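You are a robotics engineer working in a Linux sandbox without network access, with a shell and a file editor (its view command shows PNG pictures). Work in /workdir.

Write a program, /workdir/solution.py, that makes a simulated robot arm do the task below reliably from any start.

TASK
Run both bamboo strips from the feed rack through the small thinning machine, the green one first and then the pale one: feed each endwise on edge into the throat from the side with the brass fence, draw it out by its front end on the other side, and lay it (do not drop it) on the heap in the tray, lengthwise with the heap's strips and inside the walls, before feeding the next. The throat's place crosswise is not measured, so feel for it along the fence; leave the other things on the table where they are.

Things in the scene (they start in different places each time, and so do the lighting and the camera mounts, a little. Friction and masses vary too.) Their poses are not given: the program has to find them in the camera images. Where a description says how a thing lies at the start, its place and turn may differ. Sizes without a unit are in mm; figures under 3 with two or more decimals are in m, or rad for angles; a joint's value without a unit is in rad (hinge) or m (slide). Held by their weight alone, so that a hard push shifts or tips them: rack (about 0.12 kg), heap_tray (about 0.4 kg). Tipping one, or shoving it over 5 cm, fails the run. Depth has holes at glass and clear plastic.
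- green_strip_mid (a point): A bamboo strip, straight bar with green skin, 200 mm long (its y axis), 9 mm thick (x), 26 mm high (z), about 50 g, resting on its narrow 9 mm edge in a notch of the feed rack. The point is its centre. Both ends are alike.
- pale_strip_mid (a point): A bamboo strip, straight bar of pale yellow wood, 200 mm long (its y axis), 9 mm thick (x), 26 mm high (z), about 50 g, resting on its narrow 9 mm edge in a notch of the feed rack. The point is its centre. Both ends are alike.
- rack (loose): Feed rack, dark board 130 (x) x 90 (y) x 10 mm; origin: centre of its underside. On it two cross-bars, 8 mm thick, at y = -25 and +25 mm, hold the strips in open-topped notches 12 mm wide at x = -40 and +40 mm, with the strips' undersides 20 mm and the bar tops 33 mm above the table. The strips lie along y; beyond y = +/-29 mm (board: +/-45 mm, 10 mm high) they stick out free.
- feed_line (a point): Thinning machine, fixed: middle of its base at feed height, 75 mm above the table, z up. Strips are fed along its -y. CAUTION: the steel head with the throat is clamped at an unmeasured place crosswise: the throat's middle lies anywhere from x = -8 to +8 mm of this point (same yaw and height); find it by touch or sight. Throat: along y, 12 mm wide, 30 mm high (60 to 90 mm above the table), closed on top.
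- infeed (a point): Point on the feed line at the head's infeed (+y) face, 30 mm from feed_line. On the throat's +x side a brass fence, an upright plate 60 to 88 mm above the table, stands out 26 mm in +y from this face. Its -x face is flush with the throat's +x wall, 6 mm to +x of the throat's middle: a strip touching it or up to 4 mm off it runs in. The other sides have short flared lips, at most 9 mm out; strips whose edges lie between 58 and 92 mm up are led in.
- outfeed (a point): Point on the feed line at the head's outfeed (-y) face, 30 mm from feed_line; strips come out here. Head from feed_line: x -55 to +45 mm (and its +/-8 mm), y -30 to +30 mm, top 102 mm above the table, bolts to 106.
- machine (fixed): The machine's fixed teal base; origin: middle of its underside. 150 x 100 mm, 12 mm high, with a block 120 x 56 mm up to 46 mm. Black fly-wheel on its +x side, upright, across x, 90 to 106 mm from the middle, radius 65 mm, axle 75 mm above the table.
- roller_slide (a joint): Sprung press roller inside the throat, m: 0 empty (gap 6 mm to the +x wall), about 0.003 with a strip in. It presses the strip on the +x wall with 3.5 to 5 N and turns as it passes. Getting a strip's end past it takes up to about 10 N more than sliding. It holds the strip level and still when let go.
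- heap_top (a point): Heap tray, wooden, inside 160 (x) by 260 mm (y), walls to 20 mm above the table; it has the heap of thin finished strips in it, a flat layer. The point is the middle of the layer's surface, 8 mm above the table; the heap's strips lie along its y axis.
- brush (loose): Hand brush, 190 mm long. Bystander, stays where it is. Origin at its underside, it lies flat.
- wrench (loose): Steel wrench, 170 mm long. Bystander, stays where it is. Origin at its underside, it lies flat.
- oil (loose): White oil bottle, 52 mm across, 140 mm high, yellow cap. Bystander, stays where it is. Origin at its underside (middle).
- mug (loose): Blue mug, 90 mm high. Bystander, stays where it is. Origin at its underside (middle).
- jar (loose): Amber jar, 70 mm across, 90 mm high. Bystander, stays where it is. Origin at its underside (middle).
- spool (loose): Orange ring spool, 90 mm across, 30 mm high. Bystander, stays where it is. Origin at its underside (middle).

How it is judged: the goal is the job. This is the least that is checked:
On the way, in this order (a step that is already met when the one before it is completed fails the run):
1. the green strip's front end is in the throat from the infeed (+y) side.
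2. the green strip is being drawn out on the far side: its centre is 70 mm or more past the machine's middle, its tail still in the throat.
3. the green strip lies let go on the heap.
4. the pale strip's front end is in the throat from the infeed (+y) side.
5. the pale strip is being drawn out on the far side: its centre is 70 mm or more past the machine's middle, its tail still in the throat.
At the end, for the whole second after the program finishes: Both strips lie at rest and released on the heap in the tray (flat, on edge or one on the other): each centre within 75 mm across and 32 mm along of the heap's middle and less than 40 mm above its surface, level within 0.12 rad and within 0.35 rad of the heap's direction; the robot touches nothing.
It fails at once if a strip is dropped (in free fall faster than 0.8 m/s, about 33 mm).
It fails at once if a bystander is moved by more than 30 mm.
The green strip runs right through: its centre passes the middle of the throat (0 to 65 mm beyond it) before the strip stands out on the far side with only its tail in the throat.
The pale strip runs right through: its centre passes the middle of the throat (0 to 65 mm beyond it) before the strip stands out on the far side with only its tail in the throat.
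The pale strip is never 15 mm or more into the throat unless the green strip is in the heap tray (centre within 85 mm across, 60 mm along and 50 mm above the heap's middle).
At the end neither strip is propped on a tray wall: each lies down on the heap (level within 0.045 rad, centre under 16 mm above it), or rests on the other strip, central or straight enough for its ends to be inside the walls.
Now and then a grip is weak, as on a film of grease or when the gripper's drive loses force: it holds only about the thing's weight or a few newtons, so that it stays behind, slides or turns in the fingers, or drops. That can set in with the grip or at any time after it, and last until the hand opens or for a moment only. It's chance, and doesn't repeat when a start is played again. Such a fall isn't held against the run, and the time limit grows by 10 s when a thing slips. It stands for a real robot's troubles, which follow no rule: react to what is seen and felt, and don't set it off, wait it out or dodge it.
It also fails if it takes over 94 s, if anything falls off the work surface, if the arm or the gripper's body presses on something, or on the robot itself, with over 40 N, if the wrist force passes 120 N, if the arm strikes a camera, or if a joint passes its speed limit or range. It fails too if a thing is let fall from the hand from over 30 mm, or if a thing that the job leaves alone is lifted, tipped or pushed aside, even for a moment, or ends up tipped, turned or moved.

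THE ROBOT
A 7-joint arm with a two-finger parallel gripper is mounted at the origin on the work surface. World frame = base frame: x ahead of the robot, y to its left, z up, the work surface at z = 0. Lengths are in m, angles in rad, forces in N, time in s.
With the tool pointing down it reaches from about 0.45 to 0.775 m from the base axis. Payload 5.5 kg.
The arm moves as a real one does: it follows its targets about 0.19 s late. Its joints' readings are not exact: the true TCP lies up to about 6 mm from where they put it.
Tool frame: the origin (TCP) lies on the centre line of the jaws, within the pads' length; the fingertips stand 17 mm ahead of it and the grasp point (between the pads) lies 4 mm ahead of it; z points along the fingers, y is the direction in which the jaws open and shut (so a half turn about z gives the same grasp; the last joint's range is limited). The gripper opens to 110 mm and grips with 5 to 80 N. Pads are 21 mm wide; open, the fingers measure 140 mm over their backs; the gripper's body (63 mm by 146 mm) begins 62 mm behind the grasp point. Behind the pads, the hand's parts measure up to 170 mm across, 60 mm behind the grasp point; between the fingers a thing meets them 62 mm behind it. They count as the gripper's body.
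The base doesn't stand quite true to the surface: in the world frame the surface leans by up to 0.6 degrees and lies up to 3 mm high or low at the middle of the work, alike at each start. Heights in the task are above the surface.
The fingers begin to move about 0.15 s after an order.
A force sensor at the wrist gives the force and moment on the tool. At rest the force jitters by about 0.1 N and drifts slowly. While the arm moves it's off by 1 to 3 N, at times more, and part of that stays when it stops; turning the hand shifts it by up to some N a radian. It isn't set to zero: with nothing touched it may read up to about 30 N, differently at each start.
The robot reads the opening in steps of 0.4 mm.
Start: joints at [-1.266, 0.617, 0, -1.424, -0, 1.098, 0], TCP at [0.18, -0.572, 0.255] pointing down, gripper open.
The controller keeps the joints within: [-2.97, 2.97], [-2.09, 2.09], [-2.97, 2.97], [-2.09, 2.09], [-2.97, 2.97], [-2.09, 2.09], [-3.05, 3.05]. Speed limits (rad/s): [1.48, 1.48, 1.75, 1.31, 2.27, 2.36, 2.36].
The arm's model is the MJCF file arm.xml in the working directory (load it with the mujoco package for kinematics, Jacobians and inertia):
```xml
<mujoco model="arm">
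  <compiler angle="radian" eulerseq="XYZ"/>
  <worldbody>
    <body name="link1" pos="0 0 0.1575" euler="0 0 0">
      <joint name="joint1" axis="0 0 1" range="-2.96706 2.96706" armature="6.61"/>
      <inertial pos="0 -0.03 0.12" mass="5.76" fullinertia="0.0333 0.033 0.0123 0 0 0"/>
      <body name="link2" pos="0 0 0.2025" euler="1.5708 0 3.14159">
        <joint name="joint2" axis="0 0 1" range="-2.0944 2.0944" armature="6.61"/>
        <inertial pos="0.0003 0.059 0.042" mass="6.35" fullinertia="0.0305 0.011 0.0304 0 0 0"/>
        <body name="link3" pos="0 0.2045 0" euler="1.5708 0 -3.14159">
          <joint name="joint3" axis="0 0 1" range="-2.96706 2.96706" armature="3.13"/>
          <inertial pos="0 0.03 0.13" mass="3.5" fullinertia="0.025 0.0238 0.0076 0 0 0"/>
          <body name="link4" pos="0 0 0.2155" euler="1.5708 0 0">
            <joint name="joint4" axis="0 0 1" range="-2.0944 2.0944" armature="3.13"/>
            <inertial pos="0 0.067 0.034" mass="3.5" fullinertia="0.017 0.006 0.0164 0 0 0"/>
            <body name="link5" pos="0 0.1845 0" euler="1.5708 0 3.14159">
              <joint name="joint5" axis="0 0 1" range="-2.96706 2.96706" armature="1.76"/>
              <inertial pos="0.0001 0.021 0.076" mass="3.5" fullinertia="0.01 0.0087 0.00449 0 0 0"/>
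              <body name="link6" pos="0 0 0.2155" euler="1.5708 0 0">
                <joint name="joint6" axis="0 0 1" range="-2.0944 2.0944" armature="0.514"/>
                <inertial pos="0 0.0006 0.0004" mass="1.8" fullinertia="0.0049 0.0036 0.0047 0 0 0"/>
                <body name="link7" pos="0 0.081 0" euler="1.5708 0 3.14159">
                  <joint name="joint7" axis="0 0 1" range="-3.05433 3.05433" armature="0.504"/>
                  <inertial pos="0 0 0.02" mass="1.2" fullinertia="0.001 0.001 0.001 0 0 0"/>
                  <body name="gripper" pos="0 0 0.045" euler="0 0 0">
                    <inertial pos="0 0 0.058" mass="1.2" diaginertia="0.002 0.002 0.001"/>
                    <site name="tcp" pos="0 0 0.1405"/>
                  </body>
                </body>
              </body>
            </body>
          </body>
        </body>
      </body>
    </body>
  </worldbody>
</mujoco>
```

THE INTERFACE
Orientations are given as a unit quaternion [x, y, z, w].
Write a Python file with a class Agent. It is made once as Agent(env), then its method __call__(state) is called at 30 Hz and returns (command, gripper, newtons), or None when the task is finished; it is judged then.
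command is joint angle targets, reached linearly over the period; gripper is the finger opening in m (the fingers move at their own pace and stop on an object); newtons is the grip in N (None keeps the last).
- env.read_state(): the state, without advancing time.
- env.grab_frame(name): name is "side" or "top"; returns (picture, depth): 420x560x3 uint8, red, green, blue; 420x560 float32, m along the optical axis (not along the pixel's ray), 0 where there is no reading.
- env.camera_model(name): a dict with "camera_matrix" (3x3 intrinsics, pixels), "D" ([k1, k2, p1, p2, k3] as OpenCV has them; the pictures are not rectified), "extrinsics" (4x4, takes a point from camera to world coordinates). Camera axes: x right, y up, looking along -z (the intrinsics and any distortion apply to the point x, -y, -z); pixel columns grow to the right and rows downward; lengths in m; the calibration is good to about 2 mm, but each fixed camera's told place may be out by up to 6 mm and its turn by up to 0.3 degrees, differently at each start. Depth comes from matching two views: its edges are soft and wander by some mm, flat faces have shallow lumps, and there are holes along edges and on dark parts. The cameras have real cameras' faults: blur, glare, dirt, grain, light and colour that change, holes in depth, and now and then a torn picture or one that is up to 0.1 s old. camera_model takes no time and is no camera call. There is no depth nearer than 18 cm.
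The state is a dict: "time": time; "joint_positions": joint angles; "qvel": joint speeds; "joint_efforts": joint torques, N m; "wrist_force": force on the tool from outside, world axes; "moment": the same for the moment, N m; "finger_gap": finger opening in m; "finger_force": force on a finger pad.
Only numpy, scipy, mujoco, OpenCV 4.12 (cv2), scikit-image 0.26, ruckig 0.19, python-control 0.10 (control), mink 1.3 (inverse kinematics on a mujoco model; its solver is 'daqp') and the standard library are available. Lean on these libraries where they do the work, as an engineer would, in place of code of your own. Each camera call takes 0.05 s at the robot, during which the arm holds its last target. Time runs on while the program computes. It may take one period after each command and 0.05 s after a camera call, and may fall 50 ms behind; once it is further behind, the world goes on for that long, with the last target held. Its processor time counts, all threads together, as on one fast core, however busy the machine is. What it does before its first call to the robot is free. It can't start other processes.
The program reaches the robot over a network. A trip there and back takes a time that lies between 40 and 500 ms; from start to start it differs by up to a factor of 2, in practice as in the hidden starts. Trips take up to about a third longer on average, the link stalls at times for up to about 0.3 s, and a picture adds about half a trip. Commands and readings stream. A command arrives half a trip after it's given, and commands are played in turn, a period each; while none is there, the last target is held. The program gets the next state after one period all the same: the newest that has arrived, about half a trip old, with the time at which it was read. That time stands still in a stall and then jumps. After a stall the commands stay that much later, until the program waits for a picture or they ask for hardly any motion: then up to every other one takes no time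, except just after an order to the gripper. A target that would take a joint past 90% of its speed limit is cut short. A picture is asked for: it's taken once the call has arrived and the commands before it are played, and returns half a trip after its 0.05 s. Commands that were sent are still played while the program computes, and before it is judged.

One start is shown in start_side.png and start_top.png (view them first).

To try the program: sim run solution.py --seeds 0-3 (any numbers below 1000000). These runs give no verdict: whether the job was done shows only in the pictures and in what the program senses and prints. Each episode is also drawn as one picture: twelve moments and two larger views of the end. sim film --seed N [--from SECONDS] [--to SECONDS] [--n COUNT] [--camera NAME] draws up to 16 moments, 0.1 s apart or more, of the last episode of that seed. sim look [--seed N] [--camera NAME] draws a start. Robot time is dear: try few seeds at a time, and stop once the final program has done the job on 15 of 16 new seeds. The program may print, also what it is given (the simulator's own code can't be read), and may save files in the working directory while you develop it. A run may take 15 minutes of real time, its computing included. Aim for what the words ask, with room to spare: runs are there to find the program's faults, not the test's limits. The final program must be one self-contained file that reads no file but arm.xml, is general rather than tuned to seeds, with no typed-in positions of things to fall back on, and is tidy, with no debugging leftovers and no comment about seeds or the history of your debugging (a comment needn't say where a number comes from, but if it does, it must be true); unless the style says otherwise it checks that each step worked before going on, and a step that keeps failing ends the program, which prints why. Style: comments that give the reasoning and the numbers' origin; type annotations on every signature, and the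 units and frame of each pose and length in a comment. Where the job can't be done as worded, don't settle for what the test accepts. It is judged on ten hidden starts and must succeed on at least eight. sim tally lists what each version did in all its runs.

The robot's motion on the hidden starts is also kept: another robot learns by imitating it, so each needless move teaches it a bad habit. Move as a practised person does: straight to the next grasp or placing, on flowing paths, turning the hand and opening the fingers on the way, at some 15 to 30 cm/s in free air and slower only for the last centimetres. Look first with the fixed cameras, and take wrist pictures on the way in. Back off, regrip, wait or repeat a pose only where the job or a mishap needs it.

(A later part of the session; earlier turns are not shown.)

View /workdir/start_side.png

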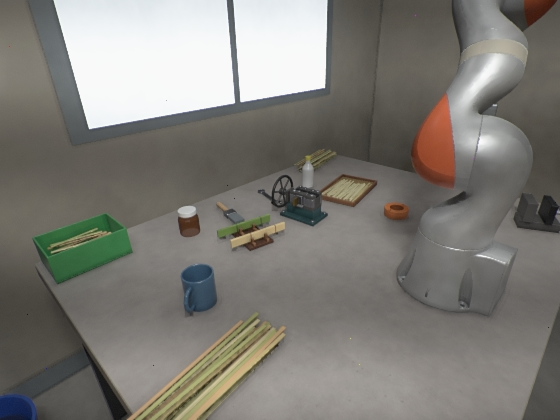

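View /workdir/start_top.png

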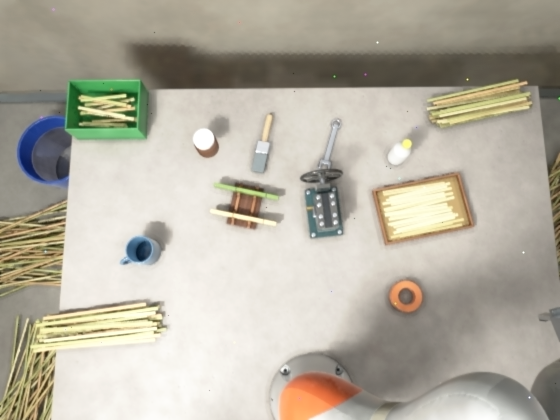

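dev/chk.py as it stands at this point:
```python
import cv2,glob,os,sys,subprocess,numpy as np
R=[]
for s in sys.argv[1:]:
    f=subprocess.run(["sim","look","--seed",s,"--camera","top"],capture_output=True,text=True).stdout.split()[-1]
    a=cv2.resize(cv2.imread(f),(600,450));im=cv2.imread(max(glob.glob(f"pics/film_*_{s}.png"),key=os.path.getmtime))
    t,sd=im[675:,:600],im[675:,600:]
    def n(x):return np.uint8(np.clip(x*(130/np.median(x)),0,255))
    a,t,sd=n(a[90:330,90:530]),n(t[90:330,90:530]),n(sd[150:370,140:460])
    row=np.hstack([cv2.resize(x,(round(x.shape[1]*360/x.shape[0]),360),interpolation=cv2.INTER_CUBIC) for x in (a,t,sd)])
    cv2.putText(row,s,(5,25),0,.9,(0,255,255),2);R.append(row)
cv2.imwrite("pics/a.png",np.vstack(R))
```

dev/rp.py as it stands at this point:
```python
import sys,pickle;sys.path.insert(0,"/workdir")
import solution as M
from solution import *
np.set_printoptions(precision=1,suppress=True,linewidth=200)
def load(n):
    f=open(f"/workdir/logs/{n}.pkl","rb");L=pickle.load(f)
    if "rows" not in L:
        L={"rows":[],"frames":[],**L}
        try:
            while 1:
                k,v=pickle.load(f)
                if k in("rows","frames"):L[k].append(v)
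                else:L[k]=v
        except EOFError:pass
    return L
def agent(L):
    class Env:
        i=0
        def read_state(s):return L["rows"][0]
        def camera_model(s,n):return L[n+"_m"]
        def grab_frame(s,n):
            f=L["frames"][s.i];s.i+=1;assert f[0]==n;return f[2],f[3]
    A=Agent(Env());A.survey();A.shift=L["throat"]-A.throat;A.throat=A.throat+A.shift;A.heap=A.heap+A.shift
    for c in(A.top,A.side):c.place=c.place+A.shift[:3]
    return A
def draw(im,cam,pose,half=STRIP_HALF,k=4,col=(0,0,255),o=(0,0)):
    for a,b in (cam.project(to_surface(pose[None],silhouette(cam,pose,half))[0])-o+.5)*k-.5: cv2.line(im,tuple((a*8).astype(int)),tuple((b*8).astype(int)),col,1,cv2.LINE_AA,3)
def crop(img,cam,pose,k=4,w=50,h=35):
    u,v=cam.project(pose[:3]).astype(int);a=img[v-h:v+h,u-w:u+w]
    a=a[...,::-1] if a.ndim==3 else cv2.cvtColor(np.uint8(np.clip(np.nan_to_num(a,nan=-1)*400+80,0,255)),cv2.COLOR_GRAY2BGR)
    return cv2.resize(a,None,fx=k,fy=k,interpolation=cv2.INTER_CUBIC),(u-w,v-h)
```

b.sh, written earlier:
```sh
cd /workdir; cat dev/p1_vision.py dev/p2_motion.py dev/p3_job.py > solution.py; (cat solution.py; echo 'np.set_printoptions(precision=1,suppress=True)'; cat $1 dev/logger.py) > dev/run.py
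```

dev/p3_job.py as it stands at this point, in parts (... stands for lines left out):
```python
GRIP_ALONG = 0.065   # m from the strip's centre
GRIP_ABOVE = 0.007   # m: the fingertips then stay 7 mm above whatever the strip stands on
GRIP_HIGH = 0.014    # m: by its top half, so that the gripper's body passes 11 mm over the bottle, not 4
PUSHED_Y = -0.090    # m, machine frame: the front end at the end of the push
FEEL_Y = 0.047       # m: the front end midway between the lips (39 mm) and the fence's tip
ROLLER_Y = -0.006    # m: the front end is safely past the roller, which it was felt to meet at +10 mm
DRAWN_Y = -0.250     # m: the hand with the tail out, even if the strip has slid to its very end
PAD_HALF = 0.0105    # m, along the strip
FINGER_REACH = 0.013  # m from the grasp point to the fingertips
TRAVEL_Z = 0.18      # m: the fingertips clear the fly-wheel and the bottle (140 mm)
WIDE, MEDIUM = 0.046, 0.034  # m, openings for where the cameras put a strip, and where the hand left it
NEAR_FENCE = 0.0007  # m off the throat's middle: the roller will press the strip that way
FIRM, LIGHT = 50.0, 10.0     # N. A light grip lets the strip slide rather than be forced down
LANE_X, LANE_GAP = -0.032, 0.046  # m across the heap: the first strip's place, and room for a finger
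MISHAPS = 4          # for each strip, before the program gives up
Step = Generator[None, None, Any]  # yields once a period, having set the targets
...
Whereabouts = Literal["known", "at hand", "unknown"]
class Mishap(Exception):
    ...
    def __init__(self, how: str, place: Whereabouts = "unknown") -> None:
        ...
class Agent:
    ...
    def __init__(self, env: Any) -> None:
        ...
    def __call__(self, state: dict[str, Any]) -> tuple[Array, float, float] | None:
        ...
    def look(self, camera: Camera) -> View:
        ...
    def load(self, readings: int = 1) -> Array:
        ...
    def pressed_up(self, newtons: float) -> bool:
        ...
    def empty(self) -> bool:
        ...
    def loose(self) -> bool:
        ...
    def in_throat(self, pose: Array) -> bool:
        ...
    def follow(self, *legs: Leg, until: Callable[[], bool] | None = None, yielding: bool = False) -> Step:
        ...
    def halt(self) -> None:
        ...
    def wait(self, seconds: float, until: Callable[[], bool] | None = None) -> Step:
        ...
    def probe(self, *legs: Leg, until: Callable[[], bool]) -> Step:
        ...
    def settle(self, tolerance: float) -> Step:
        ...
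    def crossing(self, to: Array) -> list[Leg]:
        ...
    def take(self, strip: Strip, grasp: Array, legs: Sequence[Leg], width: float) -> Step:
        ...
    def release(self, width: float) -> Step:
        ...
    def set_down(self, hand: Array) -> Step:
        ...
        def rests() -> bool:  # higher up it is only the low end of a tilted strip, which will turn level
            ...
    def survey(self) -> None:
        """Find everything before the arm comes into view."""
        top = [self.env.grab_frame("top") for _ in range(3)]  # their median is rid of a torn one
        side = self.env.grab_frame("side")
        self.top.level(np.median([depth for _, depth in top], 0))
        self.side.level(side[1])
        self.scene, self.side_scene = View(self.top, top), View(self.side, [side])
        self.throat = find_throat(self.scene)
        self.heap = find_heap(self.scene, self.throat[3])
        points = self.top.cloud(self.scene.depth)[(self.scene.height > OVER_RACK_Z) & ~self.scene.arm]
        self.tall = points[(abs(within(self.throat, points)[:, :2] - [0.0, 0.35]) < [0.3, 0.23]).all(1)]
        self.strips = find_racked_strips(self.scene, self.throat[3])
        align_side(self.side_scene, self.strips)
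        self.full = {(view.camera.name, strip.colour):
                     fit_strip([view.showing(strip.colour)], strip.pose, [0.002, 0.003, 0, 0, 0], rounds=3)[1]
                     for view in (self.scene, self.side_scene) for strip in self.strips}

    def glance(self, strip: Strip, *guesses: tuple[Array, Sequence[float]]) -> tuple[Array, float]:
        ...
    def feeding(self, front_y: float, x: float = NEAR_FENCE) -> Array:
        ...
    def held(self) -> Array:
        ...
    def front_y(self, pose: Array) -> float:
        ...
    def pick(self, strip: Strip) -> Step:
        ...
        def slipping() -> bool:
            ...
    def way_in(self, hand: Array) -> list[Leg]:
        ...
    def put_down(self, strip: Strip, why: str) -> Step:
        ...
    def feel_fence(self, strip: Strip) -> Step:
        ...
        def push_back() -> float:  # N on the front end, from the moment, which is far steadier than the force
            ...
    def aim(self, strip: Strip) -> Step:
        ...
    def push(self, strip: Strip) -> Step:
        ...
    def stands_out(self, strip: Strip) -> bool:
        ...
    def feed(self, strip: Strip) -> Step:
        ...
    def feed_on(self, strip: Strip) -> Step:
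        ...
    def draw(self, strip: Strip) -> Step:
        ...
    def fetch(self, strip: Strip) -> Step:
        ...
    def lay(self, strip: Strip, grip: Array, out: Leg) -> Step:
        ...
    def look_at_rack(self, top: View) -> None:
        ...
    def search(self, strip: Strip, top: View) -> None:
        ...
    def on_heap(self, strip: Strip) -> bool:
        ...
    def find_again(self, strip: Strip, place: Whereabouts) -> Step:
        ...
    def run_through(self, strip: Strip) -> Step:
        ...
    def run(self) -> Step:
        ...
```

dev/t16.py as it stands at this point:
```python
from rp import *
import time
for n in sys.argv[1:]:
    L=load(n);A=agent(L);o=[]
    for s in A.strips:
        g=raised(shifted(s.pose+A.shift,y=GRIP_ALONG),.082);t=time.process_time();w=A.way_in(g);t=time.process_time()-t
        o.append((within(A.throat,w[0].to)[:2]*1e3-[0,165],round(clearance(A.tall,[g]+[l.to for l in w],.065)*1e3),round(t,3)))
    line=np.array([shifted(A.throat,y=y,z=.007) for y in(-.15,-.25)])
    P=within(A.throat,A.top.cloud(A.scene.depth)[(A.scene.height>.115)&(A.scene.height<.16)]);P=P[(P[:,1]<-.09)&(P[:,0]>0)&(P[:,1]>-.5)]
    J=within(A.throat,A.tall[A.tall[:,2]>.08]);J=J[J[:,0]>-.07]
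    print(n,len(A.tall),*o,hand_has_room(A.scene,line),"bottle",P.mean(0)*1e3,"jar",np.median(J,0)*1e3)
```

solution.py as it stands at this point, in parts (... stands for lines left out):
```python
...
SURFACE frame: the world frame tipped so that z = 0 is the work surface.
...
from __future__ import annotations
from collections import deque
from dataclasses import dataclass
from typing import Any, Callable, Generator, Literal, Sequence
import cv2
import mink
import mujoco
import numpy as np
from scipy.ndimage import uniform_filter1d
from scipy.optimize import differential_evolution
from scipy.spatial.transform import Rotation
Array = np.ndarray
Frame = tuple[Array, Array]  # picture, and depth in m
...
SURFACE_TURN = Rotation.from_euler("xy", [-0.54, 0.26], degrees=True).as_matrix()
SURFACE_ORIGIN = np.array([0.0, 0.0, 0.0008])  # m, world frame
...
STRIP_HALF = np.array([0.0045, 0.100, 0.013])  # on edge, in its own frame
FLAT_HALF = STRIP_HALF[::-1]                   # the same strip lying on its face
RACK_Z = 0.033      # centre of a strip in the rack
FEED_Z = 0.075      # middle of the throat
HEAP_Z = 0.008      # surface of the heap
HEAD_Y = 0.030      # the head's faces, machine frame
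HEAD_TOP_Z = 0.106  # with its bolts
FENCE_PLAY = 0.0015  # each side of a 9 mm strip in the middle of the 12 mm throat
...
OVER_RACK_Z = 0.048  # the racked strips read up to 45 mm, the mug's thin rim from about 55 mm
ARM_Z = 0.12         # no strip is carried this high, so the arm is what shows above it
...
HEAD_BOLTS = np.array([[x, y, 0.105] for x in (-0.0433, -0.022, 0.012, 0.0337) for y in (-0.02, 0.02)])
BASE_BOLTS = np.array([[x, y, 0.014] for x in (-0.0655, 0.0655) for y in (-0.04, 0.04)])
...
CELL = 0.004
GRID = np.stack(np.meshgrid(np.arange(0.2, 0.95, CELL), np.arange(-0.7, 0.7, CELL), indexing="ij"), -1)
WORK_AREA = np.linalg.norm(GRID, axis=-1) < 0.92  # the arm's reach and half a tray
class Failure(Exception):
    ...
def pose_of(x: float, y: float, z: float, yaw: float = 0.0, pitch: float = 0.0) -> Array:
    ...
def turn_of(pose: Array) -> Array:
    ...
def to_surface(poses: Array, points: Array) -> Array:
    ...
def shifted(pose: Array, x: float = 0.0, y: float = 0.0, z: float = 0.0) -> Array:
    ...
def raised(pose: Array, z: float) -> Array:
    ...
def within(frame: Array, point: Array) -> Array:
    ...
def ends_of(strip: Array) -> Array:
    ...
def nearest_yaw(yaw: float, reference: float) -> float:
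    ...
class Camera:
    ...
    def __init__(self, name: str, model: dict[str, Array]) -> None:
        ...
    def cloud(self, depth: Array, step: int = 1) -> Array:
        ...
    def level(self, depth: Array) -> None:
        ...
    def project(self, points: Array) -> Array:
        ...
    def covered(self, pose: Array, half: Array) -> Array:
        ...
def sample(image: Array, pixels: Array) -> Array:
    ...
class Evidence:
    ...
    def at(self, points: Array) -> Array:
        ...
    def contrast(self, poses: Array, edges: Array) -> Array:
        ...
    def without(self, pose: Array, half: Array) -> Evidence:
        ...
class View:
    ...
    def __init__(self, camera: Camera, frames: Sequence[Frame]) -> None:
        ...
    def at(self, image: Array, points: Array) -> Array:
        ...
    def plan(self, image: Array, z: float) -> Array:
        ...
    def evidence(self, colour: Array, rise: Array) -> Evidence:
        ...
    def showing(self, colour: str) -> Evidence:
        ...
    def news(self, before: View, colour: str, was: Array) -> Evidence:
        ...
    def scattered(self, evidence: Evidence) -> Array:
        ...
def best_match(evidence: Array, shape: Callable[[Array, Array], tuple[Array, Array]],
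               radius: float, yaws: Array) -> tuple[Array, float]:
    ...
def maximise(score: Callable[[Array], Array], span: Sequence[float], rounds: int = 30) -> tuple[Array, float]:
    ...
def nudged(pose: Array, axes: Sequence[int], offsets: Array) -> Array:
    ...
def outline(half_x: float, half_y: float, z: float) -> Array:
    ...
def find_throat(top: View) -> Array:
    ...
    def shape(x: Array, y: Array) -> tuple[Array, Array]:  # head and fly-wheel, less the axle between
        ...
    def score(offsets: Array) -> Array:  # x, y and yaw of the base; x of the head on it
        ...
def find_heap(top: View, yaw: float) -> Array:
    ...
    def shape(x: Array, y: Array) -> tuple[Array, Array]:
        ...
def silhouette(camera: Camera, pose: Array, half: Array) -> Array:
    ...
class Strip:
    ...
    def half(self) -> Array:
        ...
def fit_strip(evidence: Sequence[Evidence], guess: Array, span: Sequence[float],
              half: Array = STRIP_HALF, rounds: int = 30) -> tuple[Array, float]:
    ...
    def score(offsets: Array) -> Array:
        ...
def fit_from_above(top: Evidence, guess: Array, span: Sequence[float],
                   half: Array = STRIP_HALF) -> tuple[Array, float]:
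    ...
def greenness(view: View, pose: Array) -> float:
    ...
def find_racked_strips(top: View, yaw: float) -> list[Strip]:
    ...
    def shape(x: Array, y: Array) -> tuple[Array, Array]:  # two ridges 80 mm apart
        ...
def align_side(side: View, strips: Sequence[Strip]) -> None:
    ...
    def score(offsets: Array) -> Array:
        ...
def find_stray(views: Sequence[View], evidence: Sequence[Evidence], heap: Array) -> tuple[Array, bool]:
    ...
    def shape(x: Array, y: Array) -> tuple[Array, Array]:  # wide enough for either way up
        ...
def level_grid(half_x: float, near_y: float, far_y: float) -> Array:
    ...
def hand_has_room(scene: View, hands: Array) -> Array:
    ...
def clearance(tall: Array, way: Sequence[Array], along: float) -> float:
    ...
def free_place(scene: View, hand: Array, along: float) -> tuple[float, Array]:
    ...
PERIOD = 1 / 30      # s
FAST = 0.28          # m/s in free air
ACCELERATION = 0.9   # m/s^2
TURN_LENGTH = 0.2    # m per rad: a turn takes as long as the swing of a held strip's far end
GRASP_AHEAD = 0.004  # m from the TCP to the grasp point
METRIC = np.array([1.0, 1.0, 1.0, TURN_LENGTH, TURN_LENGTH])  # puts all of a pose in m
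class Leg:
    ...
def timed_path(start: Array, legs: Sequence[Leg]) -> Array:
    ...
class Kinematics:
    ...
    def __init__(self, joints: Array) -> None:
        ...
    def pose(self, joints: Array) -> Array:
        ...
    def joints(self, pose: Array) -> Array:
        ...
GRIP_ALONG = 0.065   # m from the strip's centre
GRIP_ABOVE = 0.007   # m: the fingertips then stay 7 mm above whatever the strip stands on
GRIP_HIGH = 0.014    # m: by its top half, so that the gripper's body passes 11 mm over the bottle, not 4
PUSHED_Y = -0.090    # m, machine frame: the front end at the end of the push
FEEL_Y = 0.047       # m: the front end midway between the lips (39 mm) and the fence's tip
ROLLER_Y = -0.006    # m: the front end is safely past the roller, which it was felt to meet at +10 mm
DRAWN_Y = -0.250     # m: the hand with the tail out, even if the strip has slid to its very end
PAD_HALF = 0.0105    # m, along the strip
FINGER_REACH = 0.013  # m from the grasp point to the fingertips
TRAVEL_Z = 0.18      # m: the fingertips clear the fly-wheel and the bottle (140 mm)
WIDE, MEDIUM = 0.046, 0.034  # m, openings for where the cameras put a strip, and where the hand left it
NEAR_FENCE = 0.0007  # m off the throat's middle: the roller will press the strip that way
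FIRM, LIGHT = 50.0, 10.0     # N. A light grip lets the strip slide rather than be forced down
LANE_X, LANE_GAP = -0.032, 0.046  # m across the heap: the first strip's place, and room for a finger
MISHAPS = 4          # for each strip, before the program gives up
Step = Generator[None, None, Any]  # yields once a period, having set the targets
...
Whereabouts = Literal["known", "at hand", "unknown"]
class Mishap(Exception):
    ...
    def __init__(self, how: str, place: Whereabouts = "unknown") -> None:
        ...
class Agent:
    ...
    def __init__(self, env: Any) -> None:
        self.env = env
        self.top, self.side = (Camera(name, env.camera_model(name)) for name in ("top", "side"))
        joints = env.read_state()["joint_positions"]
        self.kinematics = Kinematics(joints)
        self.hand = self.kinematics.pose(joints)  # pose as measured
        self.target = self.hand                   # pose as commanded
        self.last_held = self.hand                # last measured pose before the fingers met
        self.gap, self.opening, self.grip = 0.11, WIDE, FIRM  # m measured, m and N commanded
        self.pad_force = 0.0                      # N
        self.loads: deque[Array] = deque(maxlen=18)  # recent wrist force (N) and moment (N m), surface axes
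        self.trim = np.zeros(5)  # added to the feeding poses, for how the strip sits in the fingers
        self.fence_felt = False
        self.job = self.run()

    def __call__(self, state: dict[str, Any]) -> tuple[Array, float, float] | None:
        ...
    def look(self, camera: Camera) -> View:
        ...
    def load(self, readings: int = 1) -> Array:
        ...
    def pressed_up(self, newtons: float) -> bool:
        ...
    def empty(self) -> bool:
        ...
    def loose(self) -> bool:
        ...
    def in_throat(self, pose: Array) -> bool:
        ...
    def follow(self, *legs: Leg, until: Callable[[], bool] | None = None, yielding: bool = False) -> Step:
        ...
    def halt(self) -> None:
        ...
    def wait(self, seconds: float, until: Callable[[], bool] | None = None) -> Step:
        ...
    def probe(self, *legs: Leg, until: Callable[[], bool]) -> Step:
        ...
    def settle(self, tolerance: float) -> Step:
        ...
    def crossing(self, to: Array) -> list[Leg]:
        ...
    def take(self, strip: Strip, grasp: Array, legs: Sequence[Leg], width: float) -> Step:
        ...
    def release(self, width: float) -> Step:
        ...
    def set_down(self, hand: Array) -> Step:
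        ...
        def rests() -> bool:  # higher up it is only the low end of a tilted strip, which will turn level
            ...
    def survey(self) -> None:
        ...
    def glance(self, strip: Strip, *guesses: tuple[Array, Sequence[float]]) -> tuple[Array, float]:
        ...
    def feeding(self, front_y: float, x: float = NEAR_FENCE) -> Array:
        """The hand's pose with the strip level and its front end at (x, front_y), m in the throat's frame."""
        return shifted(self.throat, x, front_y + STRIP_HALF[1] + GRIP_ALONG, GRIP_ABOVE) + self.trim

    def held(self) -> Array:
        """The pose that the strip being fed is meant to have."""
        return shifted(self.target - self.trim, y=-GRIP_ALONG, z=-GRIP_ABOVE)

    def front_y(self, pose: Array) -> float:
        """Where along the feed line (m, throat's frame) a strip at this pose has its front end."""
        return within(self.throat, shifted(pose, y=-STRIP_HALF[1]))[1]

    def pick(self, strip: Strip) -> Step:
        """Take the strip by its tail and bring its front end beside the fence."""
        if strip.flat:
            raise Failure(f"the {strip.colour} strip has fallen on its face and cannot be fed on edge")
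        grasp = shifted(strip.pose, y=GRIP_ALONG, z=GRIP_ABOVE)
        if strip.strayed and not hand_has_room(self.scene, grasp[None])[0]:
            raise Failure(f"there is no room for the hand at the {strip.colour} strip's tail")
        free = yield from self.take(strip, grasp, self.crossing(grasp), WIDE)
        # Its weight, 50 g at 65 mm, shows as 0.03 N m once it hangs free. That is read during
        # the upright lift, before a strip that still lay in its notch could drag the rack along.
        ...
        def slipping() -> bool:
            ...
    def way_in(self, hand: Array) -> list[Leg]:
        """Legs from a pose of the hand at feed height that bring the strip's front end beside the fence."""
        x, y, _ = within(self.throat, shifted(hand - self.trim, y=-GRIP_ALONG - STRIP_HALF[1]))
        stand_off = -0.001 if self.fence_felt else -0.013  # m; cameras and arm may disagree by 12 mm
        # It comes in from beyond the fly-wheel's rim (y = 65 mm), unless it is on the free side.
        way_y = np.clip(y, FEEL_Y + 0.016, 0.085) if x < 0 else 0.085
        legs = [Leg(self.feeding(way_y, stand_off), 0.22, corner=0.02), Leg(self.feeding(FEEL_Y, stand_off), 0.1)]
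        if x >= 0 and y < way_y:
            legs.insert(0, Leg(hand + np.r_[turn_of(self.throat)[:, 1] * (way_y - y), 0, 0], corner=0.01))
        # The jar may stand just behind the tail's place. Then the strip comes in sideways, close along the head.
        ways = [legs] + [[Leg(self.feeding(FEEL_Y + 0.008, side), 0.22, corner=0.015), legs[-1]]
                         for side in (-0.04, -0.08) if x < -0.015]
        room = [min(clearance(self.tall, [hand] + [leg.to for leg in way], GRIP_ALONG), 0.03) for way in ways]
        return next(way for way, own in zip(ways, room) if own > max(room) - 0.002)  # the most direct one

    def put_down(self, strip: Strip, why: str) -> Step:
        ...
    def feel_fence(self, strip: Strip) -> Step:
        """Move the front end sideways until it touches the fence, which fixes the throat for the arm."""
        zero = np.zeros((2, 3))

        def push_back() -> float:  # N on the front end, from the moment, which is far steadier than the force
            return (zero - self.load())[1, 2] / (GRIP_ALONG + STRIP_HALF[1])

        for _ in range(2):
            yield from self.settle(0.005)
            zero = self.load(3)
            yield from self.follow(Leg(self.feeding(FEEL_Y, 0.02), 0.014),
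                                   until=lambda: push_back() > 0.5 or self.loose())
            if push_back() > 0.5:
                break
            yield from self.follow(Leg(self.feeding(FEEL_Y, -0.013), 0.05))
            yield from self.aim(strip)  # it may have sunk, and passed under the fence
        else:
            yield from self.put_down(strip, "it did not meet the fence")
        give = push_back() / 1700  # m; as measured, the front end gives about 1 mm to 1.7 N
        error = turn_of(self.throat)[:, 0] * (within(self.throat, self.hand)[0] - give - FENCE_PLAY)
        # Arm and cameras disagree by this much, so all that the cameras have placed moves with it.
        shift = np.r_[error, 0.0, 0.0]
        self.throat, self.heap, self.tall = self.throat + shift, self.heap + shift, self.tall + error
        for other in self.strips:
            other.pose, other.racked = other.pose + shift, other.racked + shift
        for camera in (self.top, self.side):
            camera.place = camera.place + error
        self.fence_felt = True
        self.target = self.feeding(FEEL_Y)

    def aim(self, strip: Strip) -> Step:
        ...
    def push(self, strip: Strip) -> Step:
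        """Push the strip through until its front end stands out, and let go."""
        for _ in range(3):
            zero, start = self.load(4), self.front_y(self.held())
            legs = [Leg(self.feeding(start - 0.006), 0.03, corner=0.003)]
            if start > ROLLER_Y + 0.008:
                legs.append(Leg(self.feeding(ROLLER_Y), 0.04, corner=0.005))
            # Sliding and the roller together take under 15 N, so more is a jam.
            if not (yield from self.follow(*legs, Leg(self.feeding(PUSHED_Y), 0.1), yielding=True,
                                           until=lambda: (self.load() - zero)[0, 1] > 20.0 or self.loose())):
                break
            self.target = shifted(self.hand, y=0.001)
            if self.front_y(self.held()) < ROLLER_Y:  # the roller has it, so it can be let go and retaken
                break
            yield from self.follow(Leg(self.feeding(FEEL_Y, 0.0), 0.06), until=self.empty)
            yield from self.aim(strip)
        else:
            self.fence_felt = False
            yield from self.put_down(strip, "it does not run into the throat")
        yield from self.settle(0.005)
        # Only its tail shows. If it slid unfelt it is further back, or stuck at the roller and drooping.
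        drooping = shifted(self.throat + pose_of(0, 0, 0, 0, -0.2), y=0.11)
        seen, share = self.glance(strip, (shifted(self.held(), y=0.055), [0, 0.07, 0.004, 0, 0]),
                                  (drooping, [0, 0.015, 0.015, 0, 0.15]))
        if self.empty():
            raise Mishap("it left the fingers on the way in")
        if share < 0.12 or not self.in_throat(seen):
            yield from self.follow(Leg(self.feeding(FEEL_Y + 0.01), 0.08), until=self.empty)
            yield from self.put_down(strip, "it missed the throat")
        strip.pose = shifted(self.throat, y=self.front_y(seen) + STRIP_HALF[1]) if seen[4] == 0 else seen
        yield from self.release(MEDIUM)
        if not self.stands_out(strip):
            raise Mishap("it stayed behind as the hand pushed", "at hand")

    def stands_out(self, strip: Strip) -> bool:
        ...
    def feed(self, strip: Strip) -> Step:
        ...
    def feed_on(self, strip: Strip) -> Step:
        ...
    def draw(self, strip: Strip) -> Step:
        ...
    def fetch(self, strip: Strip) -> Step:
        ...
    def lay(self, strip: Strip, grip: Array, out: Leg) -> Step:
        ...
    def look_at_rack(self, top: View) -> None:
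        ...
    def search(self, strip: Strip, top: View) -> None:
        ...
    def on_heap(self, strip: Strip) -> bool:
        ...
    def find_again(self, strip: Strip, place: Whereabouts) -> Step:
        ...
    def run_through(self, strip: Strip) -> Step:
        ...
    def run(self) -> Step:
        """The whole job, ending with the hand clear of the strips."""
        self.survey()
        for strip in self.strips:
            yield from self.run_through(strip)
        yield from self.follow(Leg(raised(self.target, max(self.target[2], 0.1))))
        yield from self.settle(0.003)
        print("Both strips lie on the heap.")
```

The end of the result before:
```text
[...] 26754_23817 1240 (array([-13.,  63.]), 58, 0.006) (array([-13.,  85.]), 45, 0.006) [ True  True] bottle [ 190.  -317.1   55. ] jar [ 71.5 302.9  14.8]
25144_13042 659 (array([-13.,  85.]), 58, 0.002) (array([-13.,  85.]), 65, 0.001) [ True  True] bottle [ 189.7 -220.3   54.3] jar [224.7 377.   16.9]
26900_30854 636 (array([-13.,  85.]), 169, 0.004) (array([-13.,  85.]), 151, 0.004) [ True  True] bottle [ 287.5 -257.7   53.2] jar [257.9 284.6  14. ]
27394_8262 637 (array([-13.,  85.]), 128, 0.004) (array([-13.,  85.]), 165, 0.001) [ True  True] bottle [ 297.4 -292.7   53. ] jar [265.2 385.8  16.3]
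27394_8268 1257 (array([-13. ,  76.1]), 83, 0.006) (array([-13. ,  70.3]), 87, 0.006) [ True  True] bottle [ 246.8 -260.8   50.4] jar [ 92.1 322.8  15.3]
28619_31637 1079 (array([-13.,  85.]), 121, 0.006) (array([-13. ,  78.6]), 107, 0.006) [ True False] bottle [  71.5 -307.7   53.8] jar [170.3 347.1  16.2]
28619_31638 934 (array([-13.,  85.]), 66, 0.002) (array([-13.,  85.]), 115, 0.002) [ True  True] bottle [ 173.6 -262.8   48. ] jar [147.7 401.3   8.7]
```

```bash
cd /workdir && python - <<'E'
p='dev/p3_job.py';s=open(p).read()
s=s.replace('''        points = self.top.cloud(self.scene.depth)[(self.scene.height > OVER_RACK_Z) & ~self.scene.arm]
''','''        high = (self.scene.depth > 0) & (self.scene.height > OVER_RACK_Z) & ~self.scene.arm
        points = self.top.cloud(self.scene.depth)[high]
''')
open(p,'w').write(s)
E
sh dev/b.sh; for s in 2023 2028 2006; do sim run dev/run.py --seeds $s | grep -v "drawn\|printed" & done; wait; python dev/t16.py $(ls -t logs | head -3 | sed 's/.pkl//'); python dev/chk.py 2023 2028 2006
```

View /workdir/pics/a.png

```text
seed 2006: ran (37.17 s, 0.64 s of it while the program computed)
  peaks (forces smoothed over 0.04 s; joint_speed as a share of its limit): {'wrist_N': 19.14, 'joint_speed': 0.64}
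    LOG 29512_9945
    Both strips lie on the heap.
1 run
seed 2028: ran (40.81 s, 0.67 s of it while the program computed)
  peaks (forces smoothed over 0.04 s; joint_speed as a share of its limit): {'wrist_N': 21.03, 'joint_speed': 0.49}
    LOG 29512_9948
      [force dip 15.8 N at 6.3 in feed/pick/put_down/follow]
    The green strip: it slipped as it was lifted.
    Both strips lie on the heap.
1 run
seed 2023: ran (43.73 s, 0.64 s of it while the program computed)
  peaks (forces smoothed over 0.04 s; joint_speed as a share of its limit): {'wrist_N': 20.73, 'joint_speed': 0.64}
    LOG 29512_9944
      [force dip 15.8 N at 12.4 in feed/push/settle]
    The green strip: it stayed behind as the hand pushed.
    Both strips lie on the heap.
1 run
29512_9944 458 (array([-13.,  85.]), 87, 0.004) (array([-13.,  85.]), 107, 0.004) [False False] bottle [  62.6 -199.7   51.1] jar [ -9.9 444.8  11.3]
29512_9948 1016 (array([-40.,  55.]), 24, 0.006) (array([-40.,  55.]), 24, 0.006) [ True  True] bottle [ 129.7 -325.5   54.8] jar [  1.9 300.7  14.5]
29512_9945 1955 (array([-40.,  55.]), 7, 0.009) (array([-40.,  55.]), 7, 0.009) [ True False] bottle [  45.4 -316.7   50.4] jar [ 30.9 246.9  12.8]
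```

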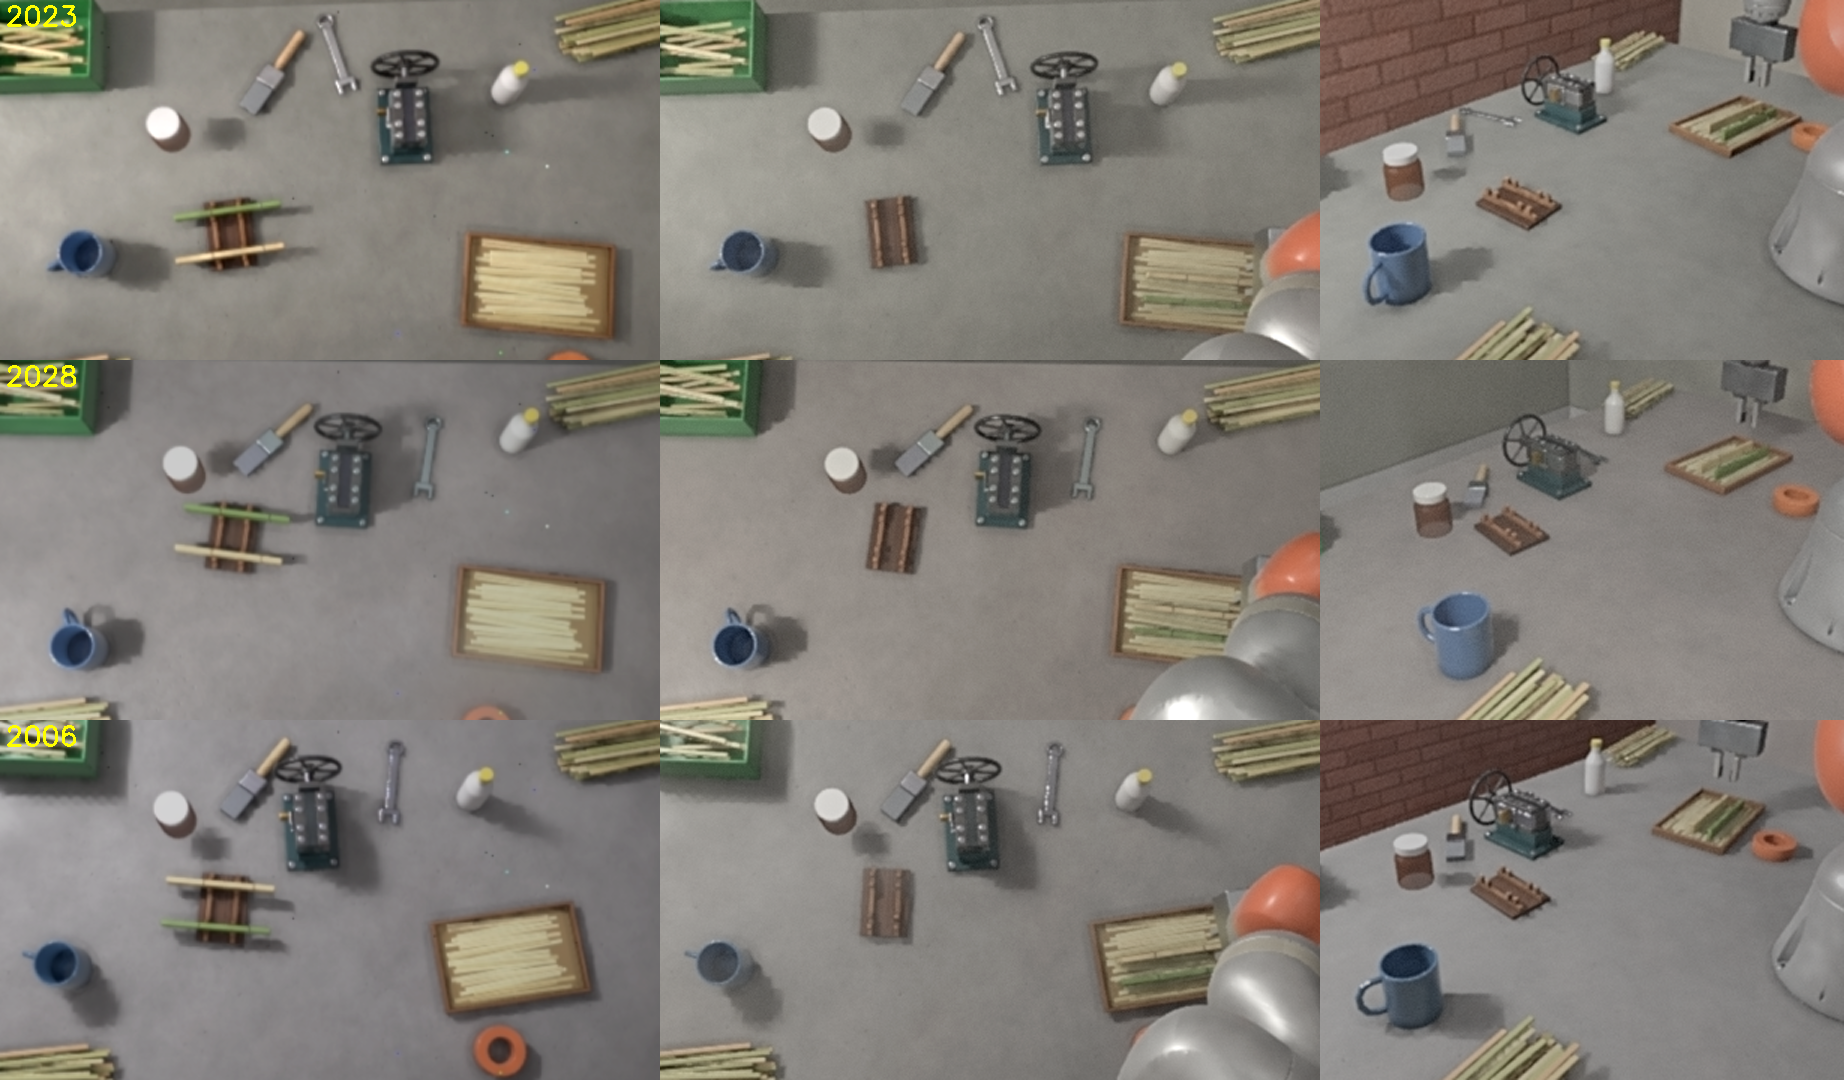

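```bash
cd /workdir && cat > dev/t17.py <<'E'
from rp import *
O=[]
for n in sys.argv[1:]:
    L=load(n);F=[f for f in L["frames"] if f[0]=="top"];S=[f for f in L["frames"] if f[0]=="side"]
    g=lambda f:(lambda a:np.clip(a*120/np.median(a),0,255))(f[2].mean(-1))
    a,b=g(F[1]),g(F[-1]);O.append(cv2.resize(np.uint8(np.dstack([a,b,b]))[100:290,140:450],None,fx=3,fy=3,interpolation=cv2.INTER_CUBIC))
cv2.imwrite("pics/b.png",np.vstack(O))
E
python dev/t17.py 29512_9945 29512_9948 29512_9944; python dev/plot.py 29512_9945 6 18
```

View /workdir/pics/b.png

View /workdir/pics/a.png

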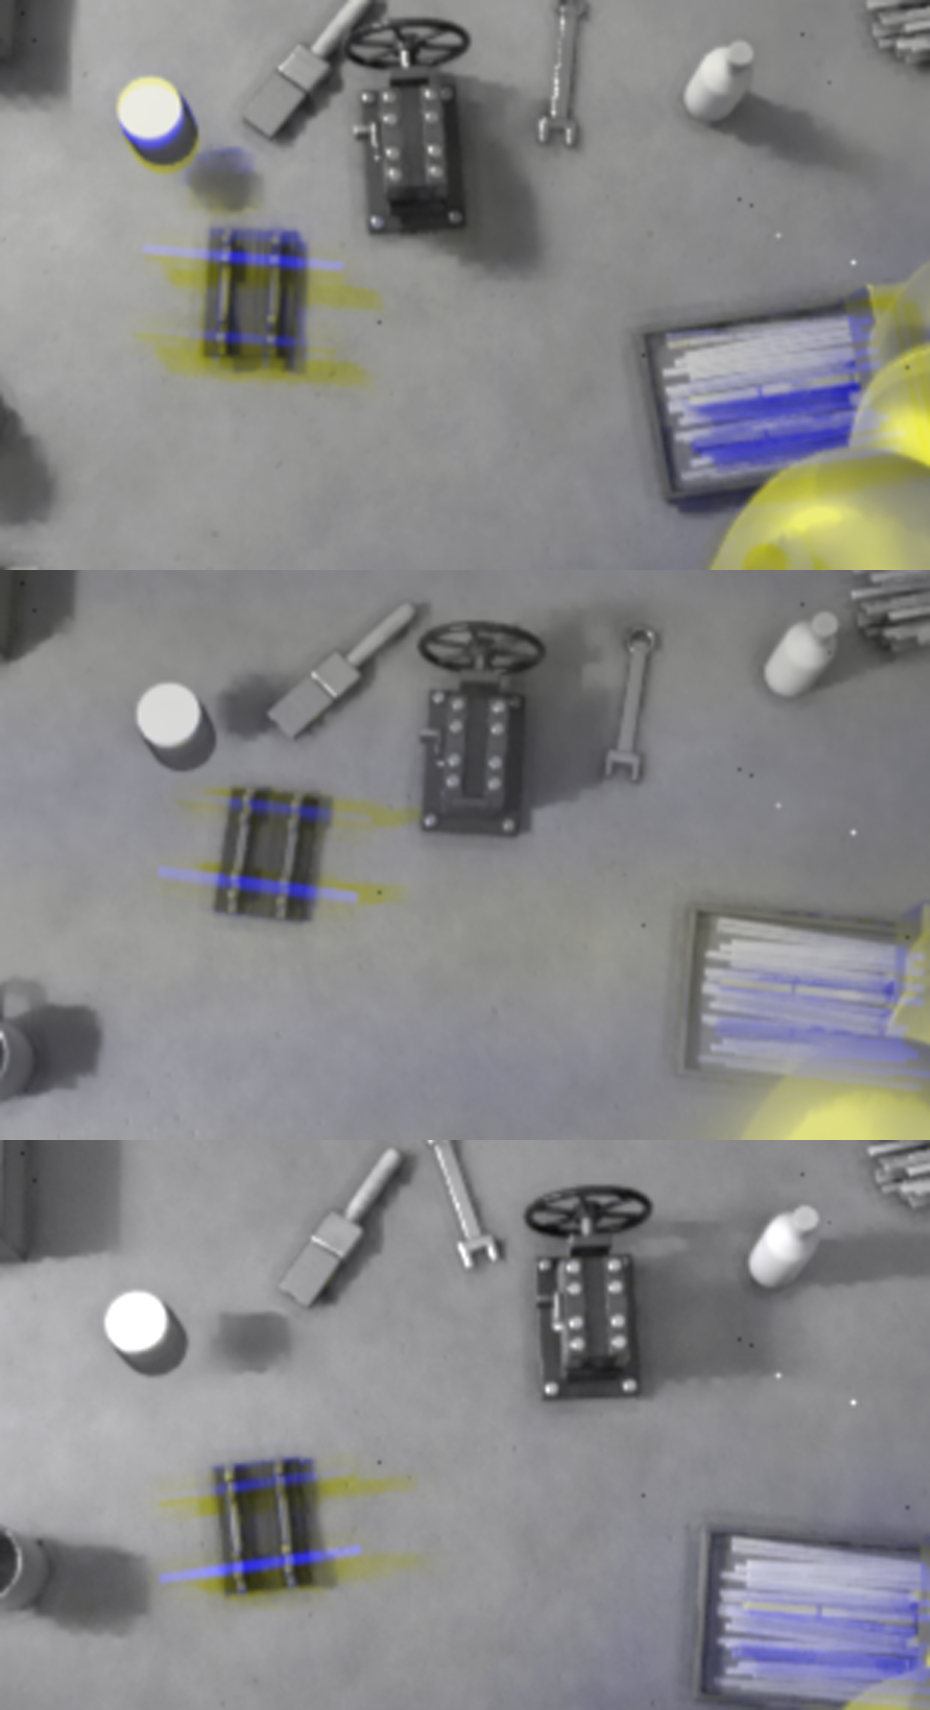

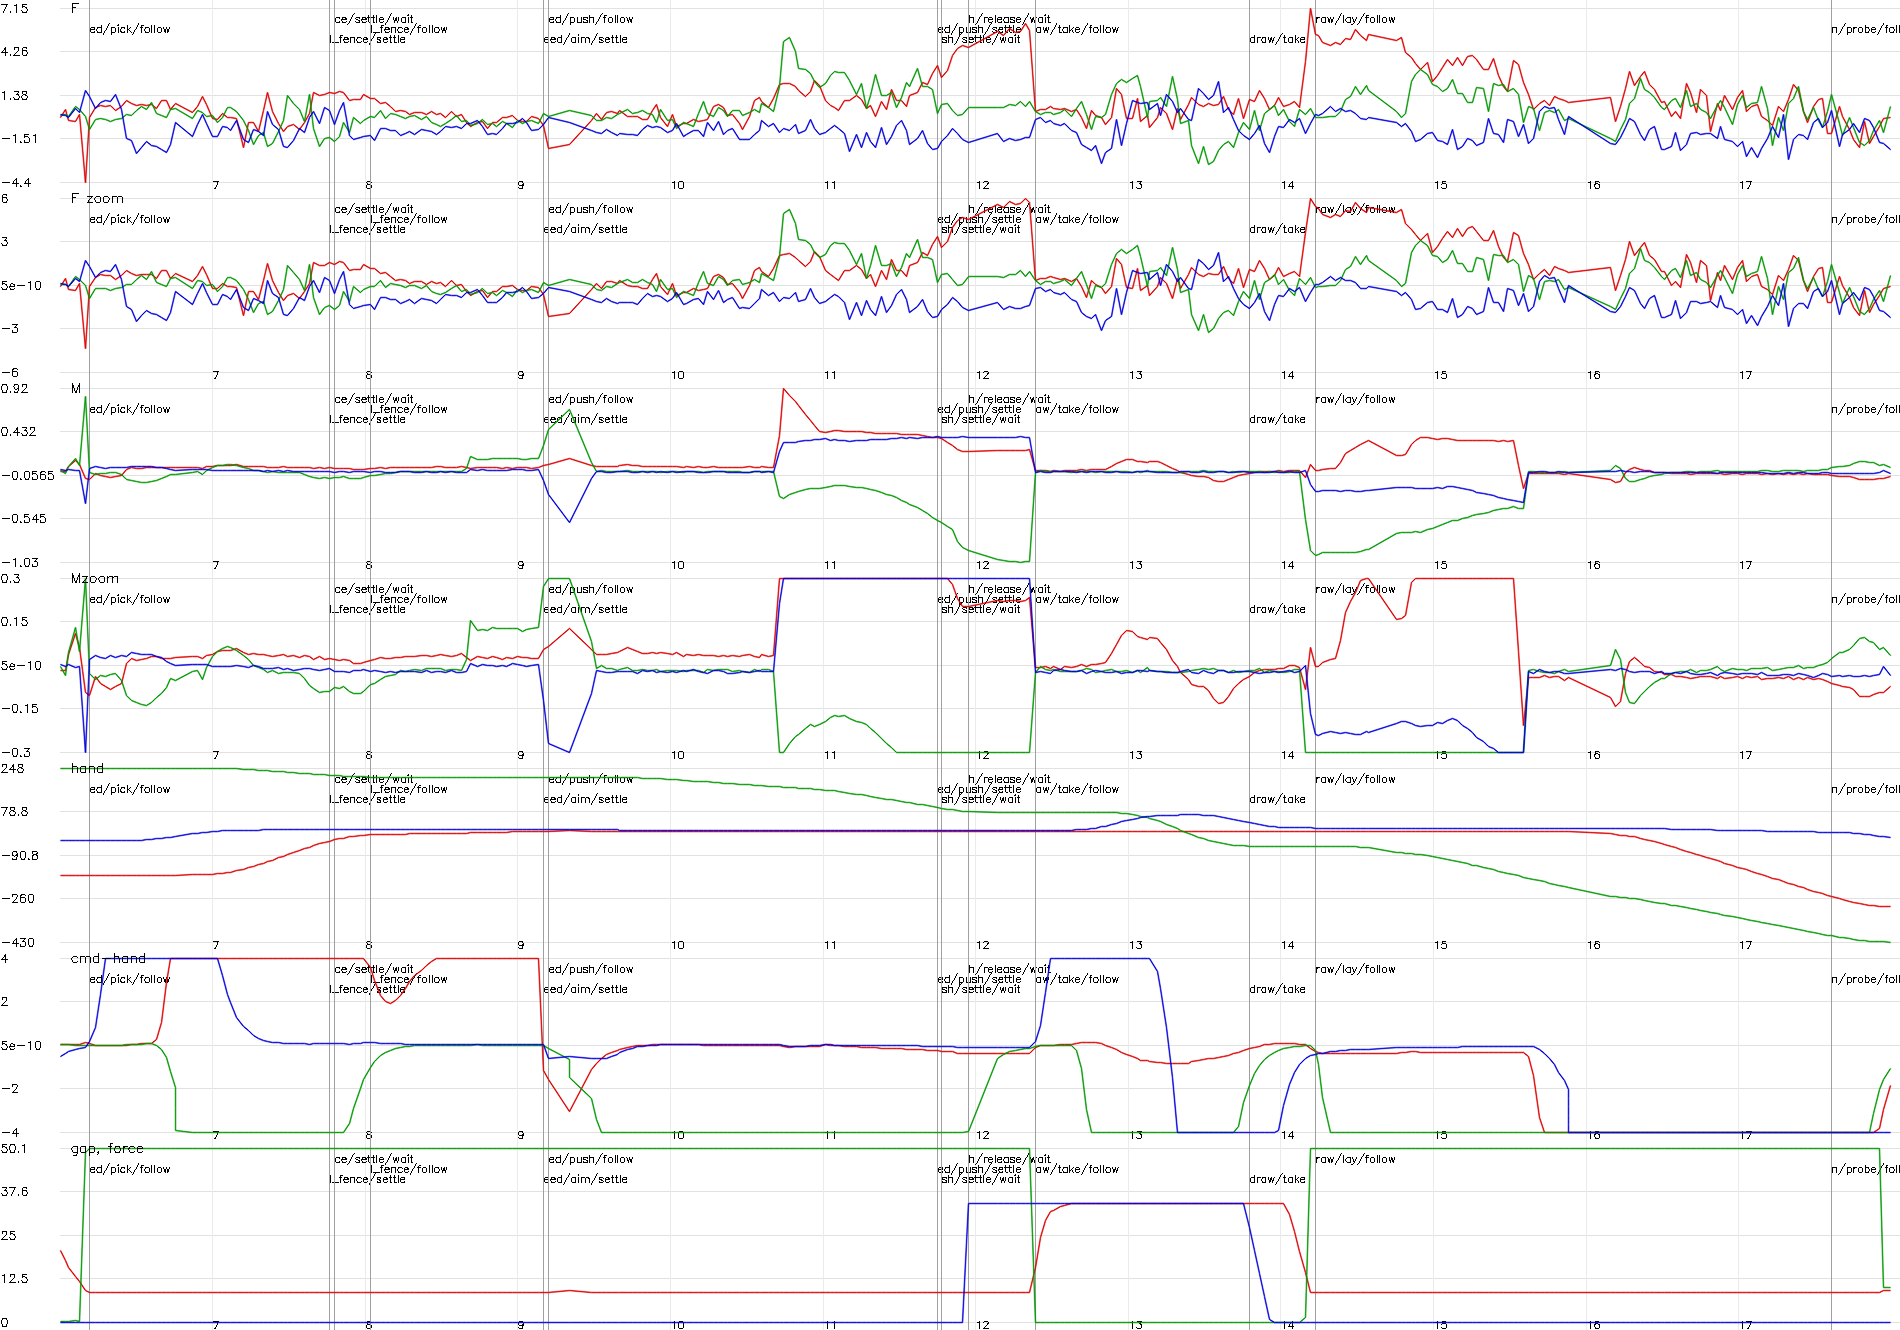

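```bash
cd /workdir && python - <<'E'
p='dev/p3_job.py';s=open(p).read()
s=s.replace('''        """The hand's pose with the strip level and its front end at (x, front_y), m in the throat's frame."""
        return shifted(self.throat, x, front_y + STRIP_HALF[1] + GRIP_ALONG, GRIP_ABOVE) + self.trim
''','''        """The hand's pose with the strip level and its front end at (x, front_y), m in the throat's frame."""
        front = shifted(self.throat, x, front_y, GRIP_ABOVE)
        front[3] += np.interp(front_y, [ROLLER_Y, FEEL_Y], [0.0, self.slant])
        return shifted(front, y=STRIP_HALF[1] + GRIP_ALONG) + self.trim

    def roomiest(self, ways: Sequence[Sequence[Array]]) -> int:
        """The first of the ways (hand poses) with 25 mm of room for a held strip, or about as much as any."""
        room = np.minimum([clearance(self.tall, way, GRIP_ALONG) for way in ways], 0.025)
        return int(np.argmax(room > room.max() - 0.002))

    def choose_slant(self) -> None:
        """If the jar stands in the tail's place, start aslant to miss it and straighten up by the roller.

        Taken out evenly on the way, even 0.25 rad uses only half of the throat's 3 mm of play.
        """
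        slants, ways = np.arange(0, 0.26, 0.05), []
        for slant in slants:
            self.slant = slant
            ways.append([self.feeding(FEEL_Y, 0.0), self.feeding(FEEL_Y, 0.004), self.feeding(ROLLER_Y)])
        self.slant = slants[self.roomiest(ways)]
''')
s=s.replace('''        room = [min(clearance(self.tall, [hand] + [leg.to for leg in way], GRIP_ALONG), 0.03) for way in ways]
        return next(way for way, own in zip(ways, room) if own > max(room) - 0.002)  # the most direct one
''','''        return ways[self.roomiest([[hand] + [leg.to for leg in way] for way in ways])]
''')
s=s.replace('''        self.fence_felt = False
        self.job''','''        self.slant = 0.0         # rad: how far the tail is swung off the feed line while at the fence
        self.fence_felt = False
        self.job''')
s=s.replace('''        self.survey()
        for''','''        self.survey()
        self.choose_slant()
        for''')
s=s.replace('''        error = turn_of(self.throat)[:, 0] * (within(self.throat, self.hand)[0] - give - FENCE_PLAY)
''','''        across = turn_of(self.throat)[:, 0]
        error = across * ((self.hand - self.feeding(FEEL_Y, FENCE_PLAY))[:3] @ across - give)
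''')
open(p,'w').write(s)
E
sh dev/b.sh; python -m pyflakes solution.py; awk 'length>120{print FNR}' solution.py; sed -i 's/L=load(n);A=agent(L);o=\[\]/L=load(n);A=agent(L);A.tall+=A.shift[:3];A.choose_slant();o=[A.slant,round(clearance(A.tall,[A.feeding(FEEL_Y,0),A.feeding(FEEL_Y),A.feeding(ROLLER_Y)],.065)*1e3)]/' dev/t16.py; python dev/t16.py 29512_9945 29512_9948 26754_23817 27394_8268 28071_22737; cat > dev/t18.py <<'E'
from rp import *
L=load("29512_9945")
for r in L["rows"][:200:20]:print(np.degrees(r["hand"][3:4]),r["wrist_force"],r["wrist_force"]@SURFACE_TURN@turn_of(r["hand"]))
E
python dev/t18.py
```

```text
29512_9945 1955 0.25 25 (array([-53.8,  79.7]), 32, 0.009) (array([-53.8,  66.5]), 35, 0.009) [ True False] bottle [  45.4 -316.7   50.4] jar [ 26.6 246.9  12.8]
29512_9948 1016 0.0 24 (array([-40.,  55.]), 26, 0.006) (array([-40.,  55.]), 26, 0.006) [ True  True] bottle [ 129.7 -325.5   54.8] jar [  6.6 300.7  14.5]
26754_23817 1240 0.0 54 (array([-13.,  63.]), 57, 0.006) (array([-13.,  85.]), 43, 0.006) [ True  True] bottle [ 190.  -317.1   55. ] jar [ 69.4 302.9  14.8]
27394_8268 1257 0.0 90 (array([-13. ,  76.1]), 85, 0.007) (array([-13. ,  70.3]), 89, 0.007) [ True  True] bottle [ 246.8 -260.8   50.4] jar [ 94.6 322.8  15.3]
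28071_22737 972 0.0 196 (array([-13. ,  80.5]), 189, 0.002) (array([-13.,  63.]), 192, 0.006) [ True  True] bottle [ 285.5 -298.    50.7] jar [197.4 361.   14.4]
[17.5] [  4.6 -14.  -16.2] [  0.3 -14.7 -16.2]
[16.2] [  3.8 -12.6 -15.3] [  0.2 -13.1 -15.3]
[12.5] [  4.9 -13.7 -18. ] [  1.9 -14.4 -18.1]
[8.7] [  4.8 -13.5 -15.9] [  2.8 -14.  -16. ]
[5.2] [  2.8 -15.2 -16.2] [  1.6 -15.2 -16.3]
[1.4] [  5.6 -13.4 -16.6] [  5.4 -13.4 -16.7]
[-2.1] [  5.8 -14.  -14.5] [  6.3 -13.7 -14.6]
[-2.5] [  5.  -13.9 -16.2] [  5.7 -13.5 -16.3]
[-2.5] [  5.  -13.5 -17.6] [  5.7 -13.1 -17.7]
[-0.9] [  4.  -15.  -17.6] [  4.3 -14.8 -17.7]
```

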